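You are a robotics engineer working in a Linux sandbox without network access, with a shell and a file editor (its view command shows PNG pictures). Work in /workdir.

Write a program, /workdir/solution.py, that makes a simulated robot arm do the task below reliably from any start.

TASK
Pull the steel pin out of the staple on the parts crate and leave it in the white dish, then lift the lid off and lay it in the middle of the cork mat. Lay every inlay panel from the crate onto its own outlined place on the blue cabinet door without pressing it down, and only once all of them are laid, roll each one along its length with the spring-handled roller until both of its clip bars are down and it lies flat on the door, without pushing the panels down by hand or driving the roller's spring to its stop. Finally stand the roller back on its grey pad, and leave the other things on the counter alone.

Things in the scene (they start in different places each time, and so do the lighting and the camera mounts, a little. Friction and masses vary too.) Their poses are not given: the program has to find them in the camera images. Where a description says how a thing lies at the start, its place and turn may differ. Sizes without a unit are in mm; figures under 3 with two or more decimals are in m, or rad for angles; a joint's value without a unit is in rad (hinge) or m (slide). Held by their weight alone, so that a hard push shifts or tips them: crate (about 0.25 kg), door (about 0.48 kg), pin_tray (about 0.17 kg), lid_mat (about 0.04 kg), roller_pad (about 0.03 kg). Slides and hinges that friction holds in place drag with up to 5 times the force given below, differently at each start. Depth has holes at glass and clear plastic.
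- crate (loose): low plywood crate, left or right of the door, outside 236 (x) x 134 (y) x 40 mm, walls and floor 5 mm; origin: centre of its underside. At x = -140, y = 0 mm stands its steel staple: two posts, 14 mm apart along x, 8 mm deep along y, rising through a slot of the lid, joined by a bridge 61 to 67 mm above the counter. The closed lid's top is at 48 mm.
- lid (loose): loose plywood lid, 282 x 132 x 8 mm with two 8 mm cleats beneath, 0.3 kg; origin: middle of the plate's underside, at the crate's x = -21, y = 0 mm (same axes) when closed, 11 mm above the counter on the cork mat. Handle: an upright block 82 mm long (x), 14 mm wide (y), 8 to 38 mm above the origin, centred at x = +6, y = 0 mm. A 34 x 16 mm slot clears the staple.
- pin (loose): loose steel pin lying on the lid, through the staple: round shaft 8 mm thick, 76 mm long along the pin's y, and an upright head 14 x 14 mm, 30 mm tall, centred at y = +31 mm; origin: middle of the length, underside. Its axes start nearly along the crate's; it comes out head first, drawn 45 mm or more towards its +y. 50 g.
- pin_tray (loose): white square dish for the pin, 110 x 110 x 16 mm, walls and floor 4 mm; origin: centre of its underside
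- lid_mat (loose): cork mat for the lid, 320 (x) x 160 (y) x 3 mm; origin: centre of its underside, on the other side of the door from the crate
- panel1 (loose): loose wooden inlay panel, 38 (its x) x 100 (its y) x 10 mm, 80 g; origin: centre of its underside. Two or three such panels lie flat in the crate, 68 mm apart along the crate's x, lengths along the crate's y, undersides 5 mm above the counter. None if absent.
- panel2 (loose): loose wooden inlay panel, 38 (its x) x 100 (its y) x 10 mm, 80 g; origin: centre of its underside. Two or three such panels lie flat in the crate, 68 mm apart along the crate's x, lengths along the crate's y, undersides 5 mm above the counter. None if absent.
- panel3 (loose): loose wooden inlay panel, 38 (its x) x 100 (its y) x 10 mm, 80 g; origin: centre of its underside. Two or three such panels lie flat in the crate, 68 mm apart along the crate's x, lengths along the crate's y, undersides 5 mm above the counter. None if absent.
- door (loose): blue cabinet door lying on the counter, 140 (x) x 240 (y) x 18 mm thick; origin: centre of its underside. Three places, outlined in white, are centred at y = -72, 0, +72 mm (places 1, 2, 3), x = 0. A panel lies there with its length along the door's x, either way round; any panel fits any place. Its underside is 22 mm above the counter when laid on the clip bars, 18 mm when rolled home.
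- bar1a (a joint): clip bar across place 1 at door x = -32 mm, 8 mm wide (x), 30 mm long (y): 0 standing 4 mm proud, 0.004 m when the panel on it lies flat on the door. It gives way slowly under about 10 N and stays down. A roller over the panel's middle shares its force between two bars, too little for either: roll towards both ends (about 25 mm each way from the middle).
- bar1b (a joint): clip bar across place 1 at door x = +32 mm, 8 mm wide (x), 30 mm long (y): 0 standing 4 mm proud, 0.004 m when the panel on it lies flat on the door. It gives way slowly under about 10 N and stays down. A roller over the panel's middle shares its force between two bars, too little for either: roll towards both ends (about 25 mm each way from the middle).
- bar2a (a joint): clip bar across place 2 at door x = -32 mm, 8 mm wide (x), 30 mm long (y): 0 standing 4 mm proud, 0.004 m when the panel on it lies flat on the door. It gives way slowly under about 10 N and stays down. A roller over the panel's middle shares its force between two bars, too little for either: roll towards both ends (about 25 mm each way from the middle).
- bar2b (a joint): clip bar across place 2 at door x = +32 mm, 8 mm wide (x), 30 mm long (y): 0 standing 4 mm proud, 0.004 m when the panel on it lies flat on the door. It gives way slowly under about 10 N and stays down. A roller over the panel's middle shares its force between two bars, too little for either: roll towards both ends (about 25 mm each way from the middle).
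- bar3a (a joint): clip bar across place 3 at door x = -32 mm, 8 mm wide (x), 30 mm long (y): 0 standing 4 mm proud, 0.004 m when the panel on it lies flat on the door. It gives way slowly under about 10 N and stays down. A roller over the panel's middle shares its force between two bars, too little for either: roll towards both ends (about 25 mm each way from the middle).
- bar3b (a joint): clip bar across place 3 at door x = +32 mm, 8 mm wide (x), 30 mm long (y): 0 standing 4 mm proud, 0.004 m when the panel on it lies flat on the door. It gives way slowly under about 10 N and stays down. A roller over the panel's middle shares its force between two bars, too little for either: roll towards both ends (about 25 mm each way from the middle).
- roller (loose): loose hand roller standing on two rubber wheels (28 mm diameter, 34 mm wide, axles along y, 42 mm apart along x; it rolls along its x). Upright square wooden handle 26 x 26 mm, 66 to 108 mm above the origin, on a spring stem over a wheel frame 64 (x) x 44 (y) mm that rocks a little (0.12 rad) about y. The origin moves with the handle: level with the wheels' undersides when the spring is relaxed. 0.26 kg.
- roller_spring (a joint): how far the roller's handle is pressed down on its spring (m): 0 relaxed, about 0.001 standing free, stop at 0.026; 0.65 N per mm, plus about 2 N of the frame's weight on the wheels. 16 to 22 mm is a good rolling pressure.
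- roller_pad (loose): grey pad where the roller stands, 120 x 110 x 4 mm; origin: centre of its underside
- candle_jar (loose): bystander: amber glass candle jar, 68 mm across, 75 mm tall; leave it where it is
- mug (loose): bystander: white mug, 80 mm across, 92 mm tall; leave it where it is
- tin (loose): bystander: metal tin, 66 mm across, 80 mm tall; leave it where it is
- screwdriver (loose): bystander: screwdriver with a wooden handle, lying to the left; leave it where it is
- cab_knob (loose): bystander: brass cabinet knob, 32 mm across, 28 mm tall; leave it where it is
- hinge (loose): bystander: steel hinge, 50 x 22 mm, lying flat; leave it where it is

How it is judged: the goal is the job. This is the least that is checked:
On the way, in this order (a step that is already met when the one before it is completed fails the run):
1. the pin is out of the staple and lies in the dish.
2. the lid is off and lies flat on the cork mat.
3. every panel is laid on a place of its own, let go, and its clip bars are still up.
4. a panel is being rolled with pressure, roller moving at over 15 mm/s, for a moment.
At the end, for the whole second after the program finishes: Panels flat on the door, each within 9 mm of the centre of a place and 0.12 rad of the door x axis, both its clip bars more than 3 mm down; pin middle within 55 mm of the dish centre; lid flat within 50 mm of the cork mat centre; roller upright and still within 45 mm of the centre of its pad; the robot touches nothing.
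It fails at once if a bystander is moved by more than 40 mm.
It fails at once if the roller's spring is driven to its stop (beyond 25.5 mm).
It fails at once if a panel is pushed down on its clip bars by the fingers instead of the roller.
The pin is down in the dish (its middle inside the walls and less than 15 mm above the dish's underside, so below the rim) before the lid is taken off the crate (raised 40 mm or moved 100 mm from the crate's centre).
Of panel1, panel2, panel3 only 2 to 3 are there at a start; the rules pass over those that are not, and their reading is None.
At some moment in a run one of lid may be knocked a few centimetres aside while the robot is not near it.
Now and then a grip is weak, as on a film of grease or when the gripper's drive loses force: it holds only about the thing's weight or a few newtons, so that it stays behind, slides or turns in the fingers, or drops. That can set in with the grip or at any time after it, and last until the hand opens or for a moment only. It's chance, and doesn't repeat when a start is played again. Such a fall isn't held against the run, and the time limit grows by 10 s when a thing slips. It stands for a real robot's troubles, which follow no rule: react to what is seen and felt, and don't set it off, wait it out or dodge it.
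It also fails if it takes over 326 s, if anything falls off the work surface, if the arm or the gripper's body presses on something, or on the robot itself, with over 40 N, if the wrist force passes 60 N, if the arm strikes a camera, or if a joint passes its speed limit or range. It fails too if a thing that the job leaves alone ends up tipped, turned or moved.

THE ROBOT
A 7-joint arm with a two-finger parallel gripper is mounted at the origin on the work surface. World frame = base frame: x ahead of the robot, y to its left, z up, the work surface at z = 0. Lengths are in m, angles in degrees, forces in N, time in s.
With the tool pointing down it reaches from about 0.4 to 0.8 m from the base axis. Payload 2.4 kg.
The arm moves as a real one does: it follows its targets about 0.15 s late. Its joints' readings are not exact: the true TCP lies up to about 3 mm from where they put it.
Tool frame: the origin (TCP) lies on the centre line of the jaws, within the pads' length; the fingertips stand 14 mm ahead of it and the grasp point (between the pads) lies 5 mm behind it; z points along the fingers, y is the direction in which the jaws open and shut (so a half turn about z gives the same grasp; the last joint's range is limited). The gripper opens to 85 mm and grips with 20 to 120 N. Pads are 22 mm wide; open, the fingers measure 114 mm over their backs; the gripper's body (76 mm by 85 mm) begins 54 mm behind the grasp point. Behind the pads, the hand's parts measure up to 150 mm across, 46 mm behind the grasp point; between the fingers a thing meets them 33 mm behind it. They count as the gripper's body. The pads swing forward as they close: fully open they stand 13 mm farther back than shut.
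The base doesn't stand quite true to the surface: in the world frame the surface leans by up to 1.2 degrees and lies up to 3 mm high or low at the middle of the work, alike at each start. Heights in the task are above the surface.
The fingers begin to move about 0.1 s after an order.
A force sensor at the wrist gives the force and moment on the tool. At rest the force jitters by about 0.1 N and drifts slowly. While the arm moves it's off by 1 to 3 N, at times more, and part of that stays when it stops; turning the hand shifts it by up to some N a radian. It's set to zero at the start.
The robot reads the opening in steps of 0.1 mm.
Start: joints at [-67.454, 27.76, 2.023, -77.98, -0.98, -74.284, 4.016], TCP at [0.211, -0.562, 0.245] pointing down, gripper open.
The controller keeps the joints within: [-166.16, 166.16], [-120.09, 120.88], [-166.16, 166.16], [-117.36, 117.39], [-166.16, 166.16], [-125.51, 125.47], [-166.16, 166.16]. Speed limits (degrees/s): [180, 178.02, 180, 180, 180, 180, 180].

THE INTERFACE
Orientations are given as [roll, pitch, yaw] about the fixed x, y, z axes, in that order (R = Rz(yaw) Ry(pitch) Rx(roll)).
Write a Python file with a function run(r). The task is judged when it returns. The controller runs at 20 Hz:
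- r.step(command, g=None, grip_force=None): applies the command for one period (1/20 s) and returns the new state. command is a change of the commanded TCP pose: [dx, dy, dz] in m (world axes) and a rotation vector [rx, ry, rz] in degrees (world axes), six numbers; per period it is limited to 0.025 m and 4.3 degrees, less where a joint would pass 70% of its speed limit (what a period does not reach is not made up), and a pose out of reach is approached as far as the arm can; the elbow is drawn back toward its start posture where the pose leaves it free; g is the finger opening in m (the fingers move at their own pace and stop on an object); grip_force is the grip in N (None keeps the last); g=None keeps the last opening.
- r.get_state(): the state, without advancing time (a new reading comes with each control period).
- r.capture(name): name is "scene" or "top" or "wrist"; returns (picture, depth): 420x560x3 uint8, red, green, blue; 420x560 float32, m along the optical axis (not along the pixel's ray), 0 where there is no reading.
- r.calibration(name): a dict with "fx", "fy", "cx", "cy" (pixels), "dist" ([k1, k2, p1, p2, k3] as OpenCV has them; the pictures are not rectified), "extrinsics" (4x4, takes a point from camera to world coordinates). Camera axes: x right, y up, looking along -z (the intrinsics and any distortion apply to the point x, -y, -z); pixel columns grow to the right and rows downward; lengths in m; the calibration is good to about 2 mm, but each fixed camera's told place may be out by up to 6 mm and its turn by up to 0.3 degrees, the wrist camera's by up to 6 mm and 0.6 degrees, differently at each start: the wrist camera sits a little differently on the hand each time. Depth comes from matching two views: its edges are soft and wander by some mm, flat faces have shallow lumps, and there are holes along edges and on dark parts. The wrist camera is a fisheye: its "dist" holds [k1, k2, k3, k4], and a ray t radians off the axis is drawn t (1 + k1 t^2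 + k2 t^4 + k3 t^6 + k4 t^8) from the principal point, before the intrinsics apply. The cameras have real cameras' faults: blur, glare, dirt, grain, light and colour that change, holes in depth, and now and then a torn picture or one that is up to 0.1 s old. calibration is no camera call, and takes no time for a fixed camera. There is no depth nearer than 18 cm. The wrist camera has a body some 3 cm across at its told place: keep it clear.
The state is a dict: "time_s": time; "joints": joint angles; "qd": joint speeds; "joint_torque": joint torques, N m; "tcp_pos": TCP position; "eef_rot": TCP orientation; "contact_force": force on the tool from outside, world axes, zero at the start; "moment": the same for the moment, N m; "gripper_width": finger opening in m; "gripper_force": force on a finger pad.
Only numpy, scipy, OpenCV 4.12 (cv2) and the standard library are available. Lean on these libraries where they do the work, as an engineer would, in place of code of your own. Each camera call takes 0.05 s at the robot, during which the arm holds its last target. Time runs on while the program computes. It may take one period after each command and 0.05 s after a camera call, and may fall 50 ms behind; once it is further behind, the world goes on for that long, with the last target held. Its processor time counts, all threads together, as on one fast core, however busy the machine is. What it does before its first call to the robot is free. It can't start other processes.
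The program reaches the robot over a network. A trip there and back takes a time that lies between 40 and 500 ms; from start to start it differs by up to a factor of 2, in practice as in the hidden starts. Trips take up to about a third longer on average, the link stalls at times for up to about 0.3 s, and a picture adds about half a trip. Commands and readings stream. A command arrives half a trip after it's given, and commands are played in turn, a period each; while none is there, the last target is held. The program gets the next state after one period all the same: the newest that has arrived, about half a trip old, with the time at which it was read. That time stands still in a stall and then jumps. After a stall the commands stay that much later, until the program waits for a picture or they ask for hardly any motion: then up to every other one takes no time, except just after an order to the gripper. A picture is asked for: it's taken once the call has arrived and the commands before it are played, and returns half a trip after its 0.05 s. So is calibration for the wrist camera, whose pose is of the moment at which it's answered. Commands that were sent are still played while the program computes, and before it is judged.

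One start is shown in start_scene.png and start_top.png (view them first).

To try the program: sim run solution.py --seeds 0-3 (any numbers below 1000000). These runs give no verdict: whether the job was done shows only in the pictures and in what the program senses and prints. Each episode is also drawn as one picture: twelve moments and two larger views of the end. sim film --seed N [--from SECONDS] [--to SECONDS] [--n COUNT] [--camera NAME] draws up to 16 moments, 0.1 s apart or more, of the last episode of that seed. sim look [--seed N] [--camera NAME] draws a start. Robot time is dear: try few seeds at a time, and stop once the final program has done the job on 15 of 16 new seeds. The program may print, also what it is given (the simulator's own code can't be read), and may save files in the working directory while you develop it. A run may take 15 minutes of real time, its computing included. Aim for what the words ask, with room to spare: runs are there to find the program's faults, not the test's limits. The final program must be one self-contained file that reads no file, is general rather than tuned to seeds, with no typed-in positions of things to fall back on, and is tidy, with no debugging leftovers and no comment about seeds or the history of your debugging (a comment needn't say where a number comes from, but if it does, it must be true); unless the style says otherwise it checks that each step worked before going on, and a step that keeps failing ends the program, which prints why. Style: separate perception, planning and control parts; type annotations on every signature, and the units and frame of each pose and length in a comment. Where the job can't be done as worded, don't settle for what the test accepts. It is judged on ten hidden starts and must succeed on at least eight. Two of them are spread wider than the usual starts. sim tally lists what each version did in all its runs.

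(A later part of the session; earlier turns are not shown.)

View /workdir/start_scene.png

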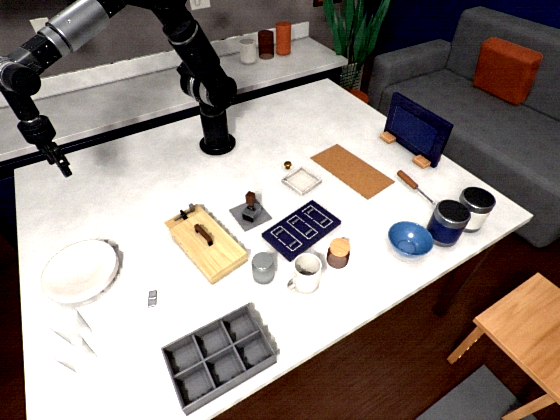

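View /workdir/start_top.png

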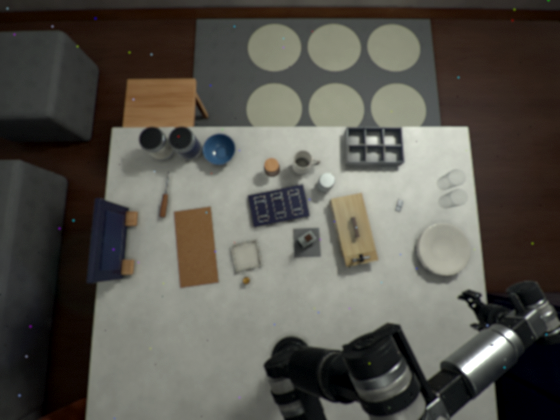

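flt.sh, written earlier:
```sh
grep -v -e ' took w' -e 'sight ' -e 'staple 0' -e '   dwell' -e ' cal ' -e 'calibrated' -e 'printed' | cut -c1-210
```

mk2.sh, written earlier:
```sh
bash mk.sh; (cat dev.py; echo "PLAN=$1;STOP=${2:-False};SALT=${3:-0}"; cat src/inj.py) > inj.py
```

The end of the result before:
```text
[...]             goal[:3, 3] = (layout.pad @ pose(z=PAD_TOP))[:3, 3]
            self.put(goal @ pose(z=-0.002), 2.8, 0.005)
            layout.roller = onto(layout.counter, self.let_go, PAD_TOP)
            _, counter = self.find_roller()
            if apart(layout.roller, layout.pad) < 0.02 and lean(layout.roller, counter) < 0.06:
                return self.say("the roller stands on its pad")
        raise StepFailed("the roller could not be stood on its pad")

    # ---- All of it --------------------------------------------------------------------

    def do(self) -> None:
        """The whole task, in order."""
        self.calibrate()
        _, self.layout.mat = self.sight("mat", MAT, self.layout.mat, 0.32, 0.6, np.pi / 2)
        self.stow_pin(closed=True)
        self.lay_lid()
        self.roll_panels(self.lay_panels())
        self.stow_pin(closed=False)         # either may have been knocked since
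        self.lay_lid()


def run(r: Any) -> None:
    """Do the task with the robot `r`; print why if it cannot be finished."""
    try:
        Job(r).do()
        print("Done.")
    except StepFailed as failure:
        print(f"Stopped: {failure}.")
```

```bash
cd /workdir; python3 - <<'E'
from ed import *
sub(pl,"the closest the hand comes, pointing down","nearer in, the elbow has to swing far out")
sub(pl,'''        knuckles = (z > 0.040) & (x < 0.020) & (y < grasp.opening / 2 + 0.033) | (z > 0.066) & (x < 0.045) & (y < 0.075)
        return max(8, int(np.sum(fingers | knuckles)))''','''        knuckles = (z > 0.040) & (x < 0.020) & (y < grasp.opening / 2 + 0.033)
        body = (z > 0.066) & (x < 0.045) & (y < 0.075)
        return max(8, int(np.sum(fingers | knuckles | body)))   # a few stray readings are no obstacle''')
sub(pl,'''        local = into(thing @ grasp.hand, points)
''','''        local = into(thing @ grasp.hand, points)                # m, hand frame
''')
span(j,"FEWEST_PANELS = 2","\n\ndef raised",'''TRIES = 4                                   # of any one step
FEWEST_PANELS = 2
DRAW = 0.055                                # m from the staple to the middle of the drawn pin
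STROKE = 0.024                              # m each way from a panel's middle
LAID, STILL_LAID = 0.0045, 0.0075           # m from a place's centre: when laying, and after rolling
FLAT = 0.0006                               # m between a rolled panel and the door, at either clip bar
CENTRED = 0.015                             # m from the middle of the mat or pad
''')
span(j,"    def find_pin_at_staple","    def find_loose_pin",'''    def find_pin_at_staple(self) -> tuple[View, Pose, Shape] | None:
        """A view of the pin standing on the closed lid, its pose and its shape; None if it is not there."""
        layout = self.layout
        for distance in (0.22, 0.25):
            self.find_crate()
            view, _ = self.look(layout.staple() @ pose(y=0.02, yaw=np.pi / 2), LID_CLOSED + LID[1].top, distance)
            staple = onto(seat(view, LID[0], layout.lid), layout.staple(), LID_THICK)
            seen = locate(view, STAPLE, staple, 0.03, 0.0)
            if seen.score > 0.5:            # the crate may have been knocked since the look before
                layout.crate = pose(*(seen.pose - staple)[:3, 3]) @ layout.crate
            pin = locate(view, PIN, staple @ pose(y=0.02), 0.05, 0.8)
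            self.say(f'pin {pin.score:.2f} st {seen.score:.2f} {relative(staple,pin.pose)[:3,3]*1000} {yaw_of(relative(staple,pin.pose)):.3f}') #DBG
            if pin.score > 0.5:
                return view, pin.pose, PIN
        return None

''')
sub(pc,'''of all else
''','''of all else

    def staple(self) -> Pose:
        """The point of the counter under the staple, with the crate's axes."""
        return self.crate @ pose(STAPLE_X - CRATE_X)
''')
sub(pl,"layout.crate @ pose(STAPLE_X - CRATE_X)","layout.staple()")
sub(j,"self.layout.crate @ pose(STAPLE_X - CRATE_X, 0.08)","self.layout.staple() @ pose(y=0.08)")
sub(j,"def draw_pin(self, pin: Pose, staple: Pose)","def draw_pin(self, pin: Pose)")
sub(j,'''        across, along = relative(pin, staple)[:2, 3]
        if abs(across) > 0.025 or along < -0.055:''','''        across, along = relative(pin, self.layout.staple())[:2, 3]     # m, pin frame
        if self.level(pin) < LID_CLOSED or abs(across) > 0.025 or abs(along) > DRAW:''')
sub(j,"(along + 0.055)","(along + DRAW)")
span(j,"            at_crate = attempt","    # ---- Lid",'''            at_crate = closed and (attempt == 0 or apart(self.let_go, layout.staple()) < 0.11)
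            view, pin, shape = (at_crate and self.find_pin_at_staple()) or self.find_loose_pin()
            grasp, goal = plan_transfer(pin, clearest(view, pin, pin_grasps(shape)), layout.dish @ pose(z=DISH_FLOOR), 4)
            if self.take(shape, pin, grasp) and self.draw_pin(pin):
                self.put(goal @ pose(-shape[0].centre[0], -0.004), limit=1.5, overrun=0.002)

''')
sub(j,'''                return self.say("the pin lies in the dish")''','''                self.say("the pin lies in the dish")
                return''')
span(j,"                offset = relative(layout.mat","            if attempt == TRIES:\n                raise StepFailed(\"the lid could",'''                offset = relative(layout.mat, layout.lid)
                flat = abs(offset[2, 3] - LID_ON_MAT) < 0.003 and lean(layout.mat, layout.lid) < 0.025
                self.say(f"the lid is {1000 * apart(layout.lid, layout.mat):.0f} mm from the middle of the mat")
                if flat and apart(layout.lid, layout.mat) < CENTRED and abs(wrap(yaw_of(offset), np.pi)) < 0.15:
                    return
''')
sub(j,"self.put(goal, 2.5, 0.002)","self.put(goal, limit=2.5, overrun=0.002)")
sub(j,"self.put(goal, 1.5, 0.0009)","self.put(goal, limit=1.5, overrun=0.0009)")
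sub(j,"pose(z=-0.002), 2.8, 0.005)","pose(z=-0.002), limit=2.8, overrun=0.005)")
sub(j,"self.lift_free(0.032, 12.0)","self.lift_free(height=0.032, limit=12.0)")
sub(j,"self.lift_free(0.012, 3.5)","self.lift_free(height=0.012, limit=3.5)")
sub(j,"until it bears with `limit` (N), and let go.\"\"\"","until it bears with `limit` (N), and let go.\n        The hand may run on by `overrun` (m) after the touch.\"\"\"")
sub(j,"match.pose, 0.0075)","match.pose, STILL_LAID)")
sub(j,"sort_panels(0.0045)","sort_panels(LAID)")
sub(j,"sort_panels(0.0075)","sort_panels(STILL_LAID)")
sub(j,'''        return any(np.hypot(*offset[:2, 3]) < room and abs(wrap(yaw_of(offset), np.pi)) < 13 * room
''','''        return any(np.hypot(*offset[:2, 3]) < room and abs(wrap(yaw_of(offset), np.pi)) * 0.75 * PANEL_LENGTH < room
''')
span(j,"            for distance in (0.28, 0.32):","            if not loose:\n                view, loose = self.find_stray",'''            full = len(laid) >= len(PLACE_YS)
            for distance in (0.28, 0.32):   # an empty crate gets a second look
                if not loose and not full:
                    view, loose = self.look_in_crate(distance)
                    count = min(len(PLACE_YS), max(count, len(laid) + len(loose)))
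            if full or (not loose and len(laid) >= count):
                self.say(f"{len(laid)} panels are laid, {self.describe(laid)}")
                return laid
''')
sub(j,"    def look_in_crate",'''    def describe(self, panels: Sequence[Pose]) -> str:
        """How well the panels lie, in words."""
        off = max(min(apart(panel, place) for place in self.places()) for panel in panels)
        heights = [1000 * (relative(self.layout.door, panel)[2, 3] - DOOR_TOP) for panel in panels]
        return f"up to {1000 * off:.1f} mm off centre and {min(heights):.1f} to {max(heights):.1f} mm above the door"

    def look_in_crate''')
sub(j,"                return [panel for panel, gap in zip(laid, gaps) if max(gap) > 0.0006]","                self.say(f\"after rolling the panels are {self.describe(laid)}\")\n                return [panel for panel, gap in zip(laid, gaps) if max(gap) > FLAT]")
sub(j,'''                return self.say("every panel lies flat")''','''                self.say("every panel lies flat")
                return''')
sub(j,'''< 0.02 and lean(layout.roller, counter) < 0.06:
                return self.say("the roller stands on its pad")''','''< CENTRED and lean(layout.roller, counter) < 0.06:
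                self.say(f"the roller stands {1000 * apart(layout.roller, layout.pad):.0f} mm from the middle of its pad")
                return''')
sub(j,'''            grasp = self.held[1]
            goal = onto(layout.pad, self.arm.target @ np.linalg.inv(grasp.hand), PAD_TOP)
            goal[:3, 3] = (layout.pad @ pose(z=PAD_TOP))[:3, 3]
''','''            roller = self.arm.target @ np.linalg.inv(self.held[1].hand)
            goal = layout.pad @ pose(z=PAD_TOP, yaw=yaw_of(relative(layout.pad, roller)))
''')
sub('src/a_head.py',"Units: metres, radians, newtons and seconds throughout; degrees only at the robot's interface.","Units: metres, radians, newtons and seconds throughout, bare numbers included; degrees only at the\nrobot's interface and millimetres only in printed text.")
E
bash mk2.sh "dict(pin=1,press=2)" False 1; awk 'length>120{print FILENAME": "FNR": "length}' solution.py; time sim run inj.py --seeds 13-16 > o1.txt; bash flt.sh < o1.txt | grep -v -e '] door 0' -e '] crate 0' -e 'put touch' -e '] lid 0'
```

```text
solution.py: 240: 122
solution.py: 1168: 121
solution.py: 1238: 122
solution.py: 1396: 122
seed 13: ran (214.16 s, 8.38 s of it while the program computed)
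  peaks (forces smoothed over 0.04 s; joint_speed as a share of its limit): {'wrist_N': 15.91, 'joint_speed': 0.41}
    [ 16.8 s] touch -2.77 trip 0.145
    [ 24.5 s] staple [0.8475589156150818, 0.0]
    [ 26.2 s] pin 0.73 st 0.83 [-1.0043  6.0914  0.    ] 0.008
    INJECT pin 35.5167 [0.4027 0.118  0.1403]
    [ 36.1 s] the load has slipped out of the fingers
    [ 39.0 s] the pin lies in the dish
    [ 60.8 s] mat 0.34 moved 0.0001 lid off 0.0013
    [ 60.8 s] the lid is 1 mm from the middle of the mat
    [ 97.2 s] 2 panels are laid, up to 0.8 mm off centre and 4.0 to 4.0 mm above the door
    [ 99.7 s] roller 0.65 [ 0.4235 -0.0483  0.0052] h 0.0031 lean 0.023
    [ 99.7 s] pad 0.72
    [110.2 s] roll touch True squeeze 2.9 surface 4.6 proud 4.0
    [123.5 s] roll touch True squeeze 3.8 surface 4.6 proud 4.0
    INJECT press
    [127.8 s] the roller has slid in the fingers
    [132.1 s] roll touch True squeeze 2.4 surface 1.1 proud 4.0
    [133.0 s] the roller has slid in the fingers
    [143.2 s] roller 0.65 [ 0.428  -0.0734  0.0052] h 0.0031 lean 0.009
    [143.2 s] the roller stands 2 mm from the middle of its pad
    [145.3 s] gaps [ 1.6245  0.3567 -0.0593  0.0086]
    [145.3 s] after rolling the panels are up to 1.8 mm off centre and 0.1 to 1.1 mm above the door
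    [147.4 s] roller 0.64 [ 0.4278 -0.0731  0.0052] h 0.0032 lean 0.011
    [158.5 s] roll touch True squeeze 3.9 surface 1.4 proud 1.1
    INJECT press
    [160.5 s] the roller has slid in the fingers
    [165.0 s] roll touch True squeeze 3.8 surface -0.2 proud 1.1
    [186.7 s] roller 0.65 [ 0.4291 -0.0743  0.0052] h 0.0031 lean 0.027
    [186.7 s] the roller stands 2 mm from the middle of its pad
    [188.9 s] gaps [-0.0605  0.0276 -0.0351 -0.1136]
    [188.9 s] after rolling the panels are up to 3.5 mm off centre and 0.0 to 0.1 mm above the door
    [188.9 s] every panel lies flat
    [191.0 s] the pin lies in the dish
    [193.6 s] mat 0.40 moved 0.0003 lid off 0.0445
    [193.6 s] the lid is 45 mm from the middle of the mat
    [211.3 s] mat 0.34 moved 0.0004 lid off 0.0010
    [211.3 s] the lid is 1 mm from the middle of the mat
    Done.
    KEY 24831
seed 14: ran (220.82 s, 7.67 s of it while the program computed)
  peaks (forces smoothed over 0.04 s; joint_speed as a share of its limit): {'wrist_N': 15.12, 'joint_speed': 0.4}
    trim 4.1083 [-0.0003 -0.0014  0.0015] 0.0033771019016590378 [ -1.7543  27.0801  14.6438 -75.9488  -7.079  -78.4948  86.724 ]
    [ 16.4 s] touch -1.42 trip 0.093
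    [ 24.0 s] staple [0.8499642014503479, 0.0]
    [ 25.8 s] pin 0.72 st 0.82 [  1.8174 -10.8754   0.    ] -0.016
    INJECT pin 34.6167 [ 0.4175 -0.1426  0.0826]
    [ 35.2 s] the load has slipped out of the fingers
    [ 38.6 s] the pin lies in the dish
    [ 59.6 s] mat 0.35 moved 0.0002 lid off 0.0015
    [ 59.6 s] the lid is 2 mm from the middle of the mat
    [110.4 s] 3 panels are laid, up to 1.7 mm off centre and 3.9 to 4.0 mm above the door
    [112.2 s] roller 0.67 [0.4172 0.0532 0.0046] h 0.0031 lean 0.013
    [112.2 s] pad 0.70
    [123.0 s] roll touch True squeeze 4.2 surface 4.7 proud 4.0
    INJECT press
    [124.9 s] the roller has slid in the fingers
    [129.0 s] roll touch True squeeze 3.1 surface 1.4 proud 4.0
    [129.9 s] the roller has slid in the fingers
    [134.3 s] roll touch True squeeze 4.1 surface 0.8 proud 3.9
    [146.7 s] roll touch True squeeze 4.5 surface 0.8 proud 3.9
    INJECT press
    [155.6 s] the roller has slid in the fingers
    [159.6 s] roll touch True squeeze 5.3 surface 0.3 proud 3.9
    [176.1 s] roller 0.65 [0.4151 0.0573 0.0045] h 0.0030 lean 0.011
    [176.1 s] the roller stands 3 mm from the middle of its pad
    [178.2 s] gaps [-0.0515 -0.1781  4.0117  3.3506 -0.0302  0.0403]
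    [178.2 s] after rolling the panels are up to 2.1 mm off centre and -0.1 to 3.7 mm above the door
    [180.2 s] roller 0.65 [0.4152 0.0575 0.0046] h 0.0031 lean 0.003
    [191.8 s] roll touch True squeeze 2.8 surface 4.2 proud 3.7
    [212.2 s] roller 0.64 [0.4159 0.0595 0.0044] h 0.0031 lean 0.007
    [212.2 s] the roller stands 1 mm from the middle of its pad
    [214.2 s] gaps [-0.0992  0.0622  0.065   0.1181 -0.0982 -0.1957]
    [214.2 s] after rolling the panels are up to 2.4 mm off centre and -0.1 to 0.1 mm above the door
    [214.2 s] every panel lies flat
    [216.1 s] the pin lies in the dish
    [219.0 s] mat 0.35 moved 0.0001 lid off 0.0015
    [219.0 s] the lid is 2 mm from the middle of the mat
    Done.
    KEY 84684
seed 15: ran (216.33 s, 8.88 s of it while the program computed)
  peaks (forces smoothed over 0.04 s; joint_speed as a share of its limit): {'wrist_N': 41.31, 'joint_speed': 0.4}
    [ 17.6 s] touch -3.96 trip 0.135
    [ 25.4 s] staple [0.8254518508911133, 0.0]
    [ 27.4 s] pin 0.70 st 0.82 [-0.2801  0.3124  0.    ] -0.004
    INJECT pin 36.8583 [ 0.408  -0.0299  0.142 ]
    [ 37.6 s] the load has slipped out of the fingers
    [ 40.9 s] fallen pin 0.53 [ 0.3399 -0.0967  0.0036] False
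    [ 46.6 s] missed: gripped 0.019 m
    [ 50.7 s] fallen pin 0.75 [ 0.3425 -0.1045  0.0038] True
    [ 65.7 s] the pin lies in the dish
    [ 88.6 s] mat 0.35 moved 0.0004 lid off 0.0018
    [ 88.6 s] the lid is 2 mm from the middle of the mat
    [138.3 s] 3 panels are laid, up to 1.1 mm off centre and 3.7 to 3.9 mm above the door
    [140.4 s] roller 0.62 [0.4129 0.1147 0.0039] h 0.0026 lean 0.030
    [140.4 s] pad 0.73
    [151.7 s] roll touch True squeeze 2.9 surface 3.3 proud 3.8
    [164.1 s] roll touch True squeeze 3.9 surface 3.8 proud 3.9
    INJECT press
    [170.6 s] the roller has slid in the fingers
    [174.6 s] roll touch True squeeze 2.9 surface 2.6 proud 3.9
    [186.1 s] roll touch True squeeze 3.8 surface 6.1 proud 3.7
    INJECT press
    [192.8 s] the roller has slid in the fingers
    [196.8 s] roll touch True squeeze 2.3 surface -0.2 proud 3.7
    [197.7 s] the roller has slid in the fingers
    [206.8 s] roller 0.61 [0.415  0.1172 0.0039] h 0.0027 lean 0.023
    [206.8 s] the roller stands 2 mm from the middle of its pad
    [209.1 s] gaps [-0.0969 -0.0445 -0.1019 -0.0883  0.0866 -0.1661]
    [209.1 s] after rolling the panels are up to 3.2 mm off centre and -0.1 to -0.0 mm above the door
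    [209.1 s] every panel lies flat
    [211.1 s] the pin lies in the dish
    [213.8 s] mat 0.35 moved 0.0002 lid off 0.0017
    [213.8 s] the lid is 2 mm from the middle of the mat
    Done.
    KEY 48343
seed 16: ran (235.42 s, 8.22 s of it while the program computed)
  peaks (forces smoothed over 0.04 s; joint_speed as a share of its limit): {'wrist_N': 13.75, 'joint_speed': 0.42}
    trim 4.5833 [-0.0001 -0.0014  0.0016] 0.003109415912788518 [  3.6043  32.5162  15.504  -68.4008  -8.7345 -80.8702  95.5907]
    [ 18.2 s] touch -3.05 trip 0.176
    [ 25.7 s] staple [0.8298009634017944, 0.0]
    [ 27.6 s] pin 0.72 st 0.82 [0.5688 6.9856 0.    ] 0.015
    INJECT pin 35.3 [ 0.4408 -0.0858  0.0819]
    [ 35.9 s] the load has slipped out of the fingers
    [ 42.2 s] fallen pin 0.61 [ 0.4443 -0.1217  0.0024] True
    [ 57.5 s] the pin lies in the dish
    [ 78.2 s] mat 0.34 moved 0.0004 lid off 0.0021
    [ 78.2 s] the lid is 2 mm from the middle of the mat
    [129.3 s] 3 panels are laid, up to 1.4 mm off centre and 3.9 to 4.0 mm above the door
    [131.3 s] roller 0.63 [0.4246 0.1704 0.0033] h 0.0031 lean 0.017
    [131.3 s] pad 0.69
    [142.4 s] roll touch True squeeze 4.1 surface 4.4 proud 4.0
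    [154.7 s] roll touch True squeeze 4.1 surface 3.9 proud 3.9
    INJECT press
    [156.7 s] the roller has slid in the fingers
    [161.1 s] roll touch True squeeze 3.7 surface 0.6 proud 3.9
    [162.1 s] the roller has slid in the fingers
    [166.7 s] roll touch True squeeze 3.1 surface 1.7 proud 3.9
    [167.7 s] the roller has slid in the fingers
    [171.6 s] roll touch True squeeze 3.7 surface 1.2 proud 3.9
    INJECT press
    [180.4 s] the roller has slid in the fingers
    [189.8 s] roller 0.63 [0.4246 0.1509 0.0038] h 0.0033 lean 0.010
    [189.8 s] the roller stands 2 mm from the middle of its pad
    [192.2 s] gaps [0.1234 0.1416 0.0072 0.1728 3.8599 2.7994]
    [192.2 s] after rolling the panels are up to 3.0 mm off centre and 0.1 to 3.3 mm above the door
    [194.1 s] roller 0.63 [0.4244 0.151  0.0037] h 0.0032 lean 0.004
    [204.8 s] roll touch True squeeze 3.2 surface 3.5 proud 3.3
    [226.6 s] roller 0.63 [0.4269 0.1506 0.0037] h 0.0032 lean 0.020
    [226.6 s] the roller stands 1 mm from the middle of its pad
    [229.1 s] gaps [-0.152  -0.0919 -0.047   0.1343  0.0734  0.1598]
    [229.1 s] after rolling the panels are up to 2.8 mm off centre and -0.1 to 0.1 mm above the door
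    [229.1 s] every panel lies flat
    [230.9 s] the pin lies in the dish
    [233.5 s] mat 0.35 moved 0.0002 lid off 0.0021
    [233.5 s] the lid is 2 mm from the middle of the mat
    Done.
    KEY 68647
seed 13 drawn, picture: /workdir/pics/film_44_13.png
seed 14 drawn, picture: /workdir/pics/film_44_14.png
seed 15 drawn, picture: /workdir/pics/film_44_15.png
seed 16 drawn, picture: /workdir/pics/film_44_16.png
4 run

real	8m0.384s
user	0m0.059s
sys	0m0.010s
```

```bash
cd /workdir; wc -l src/*.py solution.py; grep -n "def " src/f_job.py | awk '{print $3}' | sort | uniq -d;  python3 tl.py 48343 43 47.5 2 | cut -c1-95; python3 - <<'E'
import pickle,numpy as np
R=pickle.load(open('/workdir/data/run_48343.pkl','rb'))
print([(round(s['time_s'],1),round(np.linalg.norm(s['contact_force']))) for s,_,_ in R['log'] if np.linalg.norm(s['contact_force'])>17])
E
cat > v.py <<'E'
from dl import *
R,V=load('48343')
ids=[i for i,v in enumerate(R['views']) if v['t']>38][:4]
sheet([R['views'][i]['im'][...,::-1] for i in ids]+[hm(V[i],.045) for i in ids],'a.png',4)
E
python3 v.py
```

View /workdir/a.png

```text
   112 src/a_head.py
    70 src/b_models.py
   360 src/c_perc.py
   221 src/d_ctrl.py
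    28 src/dbg.py
   134 src/e_plan.py
   541 src/f_job.py
    40 src/inj.py
    16 src/probe2.py
     7 src/probe3.py
  1419 solution.py
  2948 total
43.01 [ 371.7 -123.9  126. ] [-1.3 -0.1  0.3] w44.0 gf0 [ 0.08  3.19 -2.52] qd17.7 
43.11 [ 372.4 -111.1  116.6] [-1.4 -0.7 -0.2] w44.0 gf0 [ 0.    0.   -1.78] qd19.2 
43.21 [ 372.  -102.5  109.6] [-2.1  0.2 -0.1] w44.0 gf0 [ 0.    0.   -5.34] qd12.2 
43.30 [372.5 -99.8 105.7] [-1.8 -0.8  0.7] w44.0 gf0 [ 0.    0.   -8.91] qd8.7 
43.42 [373.4 -99.3  96.8] [-2.5 -0.7  1.1] w44.0 gf0 [ 0.    0.   -8.91] qd20.4 
43.51 [373.3 -99.2  83.9] [-1.4 -0.8  0.4] w44.0 gf0 [ 0.    0.   -7.12] qd29.7 
43.61 [372.8 -99.3  66.7] [-1.8 -0.3  0.3] w44.0 gf0 [ 0.    0.   -3.56] qd33.6 
43.80 [371.5 -99.9  40.7] [-1.9  0.1  0.3] w44.0 gf0 [0. 0. 0.] qd14.9 
43.89 [ 371.4 -100.1   36.5] [-1.5 -0.1 -0.3] w44.0 gf0 [0. 0. 0.] qd5.2 
44.00 [ 372.1 -100.    36. ] [-1.4  0.  -0.1] w44.0 gf0 [0. 0. 0.] qd1.5 
44.09 [372.4 -99.9  36. ] [-1.2 -0.2  0.1] w44.0 gf0 [0. 0. 0.] qd0.5 
44.20 [372.4 -99.9  36. ] [-1.4 -0.   0.1] w44.0 gf0 [0. 0. 0.] qd0.1 
44.30 [372.5 -99.9  36. ] [-1.5 -0.   0.1] w44.0 gf0 [-0.01 -0.01 -0.83] qd0.4 
44.40 [372.7 -99.8  35.7] [-1.6 -0.   0.1] w44.0 gf0 [-0.01 -0.01 -0.83] qd2.1 
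44.49 [372.7 -99.8  34.4] [-1.3 -0.2  0.2] w44.0 gf0 [-0.01 -0.01 -0.83] qd3.0 
44.60 [372.5 -99.8  32.4] [-1.6 -0.2  0.2] w44.0 gf0 [-0.01 -0.01 -0.83] qd3.2 
44.70 [372.2 -99.7  30.6] [-1.4 -0.4  0.4] w44.0 gf0 [-0.01 -0.01 -0.83] qd3.2 
44.80 [372.2 -99.6  28.9] [-1.3 -0.3  0.4] w44.0 gf0 [-0.01 -0.01 -0.83] qd3.2 
44.88 [372.3 -99.5  27.5] [-1.2 -0.5  0.2] w44.0 gf0 [-0.01 -0.01 -0.83] qd3.3 
44.99 [372.2 -99.6  25.7] [-1.4 -0.7 -0. ] w44.0 gf0 [-0.01 -0.01 -0.83] qd3.1 
45.16 [372.1 -99.9  23. ] [-1.3 -0.4  0.4] w44.0 gf0 [0. 0. 0.] qd2.9 
45.26 [ 372.  -100.1   21.9] [-1.5 -0.3  0. ] w44.0 gf0 [0. 0. 0.] qd1.1 
45.35 [ 372.  -100.1   21.7] [-1.5 -0.4  0.1] w44.0 gf0 [0. 0. 0.] qd0.3 
45.45 [ 372.1 -100.1   21.7] [-1.6 -0.5  0.2] w44.0 gf0 [0. 0. 0.] qd0.2 
45.55 [ 372.1 -100.1   21.7] [-1.6 -0.4  0.3] w44.0 gf0 [-0.01 -0.01 -0.75] qd0.2 
45.65 [ 372.1 -100.1   21.6] [-1.4 -0.4  0.3] w44.0 gf0 [-0.01 -0.01 -0.75] qd1.2 
45.82 [ 372.1 -100.2   19.5] [-1.6 -0.5  0.3] w44.0 gf0 [0. 0. 0.] qd2.2 
45.92 [ 372.  -100.3   18.7] [-1.3 -0.5  0.2] w44.0 gf0 [0. 0. 0.] qd0.5 
46.01 [ 372.  -100.3   18.7] [-2.  -0.5  3.2] w44.0 gf1 [0. 0. 0.] qd0.3 
46.17 [ 372.  -100.3   18.7] [-2.2 -0.8  3.8] w44.0 gf2 [0. 0. 0.] qd0.1 
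46.27 [ 373.8 -103.6   19.8] [-0.  -7.7 30.9] w30.8 gf16 [0. 0. 0.] qd2.3 
46.38 [ 373.8 -103.4   20.6] [-0.4  3.2 41.7] w19.4 gf39 [0. 0. 0.] qd0.9 
46.47 [ 373.8 -103.4   20.6] [-1.4  2.  35.5] w19.4 gf36 [0. 0. 0.] qd0.2 
46.57 [ 373.8 -103.4   20.6] [-1.3  2.2 35.4] w19.4 gf36 [0. 0. 0.] qd0.1 
46.75 [ 373.8 -103.4   20.6] [-0.3 -0.2 28.1] w20.0 gf27 [0. 0. 0.] qd0.4 
46.85 [ 373.  -102.1   19.9] [-1.2  0.5  1.3] w33.9 gf0 [0. 0. 0.] qd1.3 
46.95 [ 371.9 -101.6   19.1] [-1.7 -0.3  0.3] w44.0 gf0 [0. 0. 0.] qd0.4 
47.04 [ 371.8 -101.3   18.9] [-1.6 -0.6  0.3] w44.0 gf0 [0. 0. 0.] qd0.4 
47.14 [ 371.9 -101.    18.8] [-1.6 -0.4  0.2] w44.0 gf0 [0. 0. 0.] qd0.4 
47.24 [ 371.9 -100.8   18.7] [-1.8 -0.8  0.7] w44.0 gf0 [0.05 0.02 3.4 ] qd0.2 
47.34 [371.7 -99.9  18.9] [-1.6 -0.3 -0. ] w44.0 gf0 [0.05 0.02 3.4 ] qd4.7 
47.45 [370.3 -99.   23.2] [-1.7 -0.6  0. ] w44.0 gf0 [0.03 0.01 1.7 ] qd8.0 
[(46.2, 34), (46.3, 32), (46.3, 42), (46.4, 42), (46.4, 35), (46.5, 36), (46.5, 36), (46.6, 36), (46.6, 36), (46.8, 28)]
```

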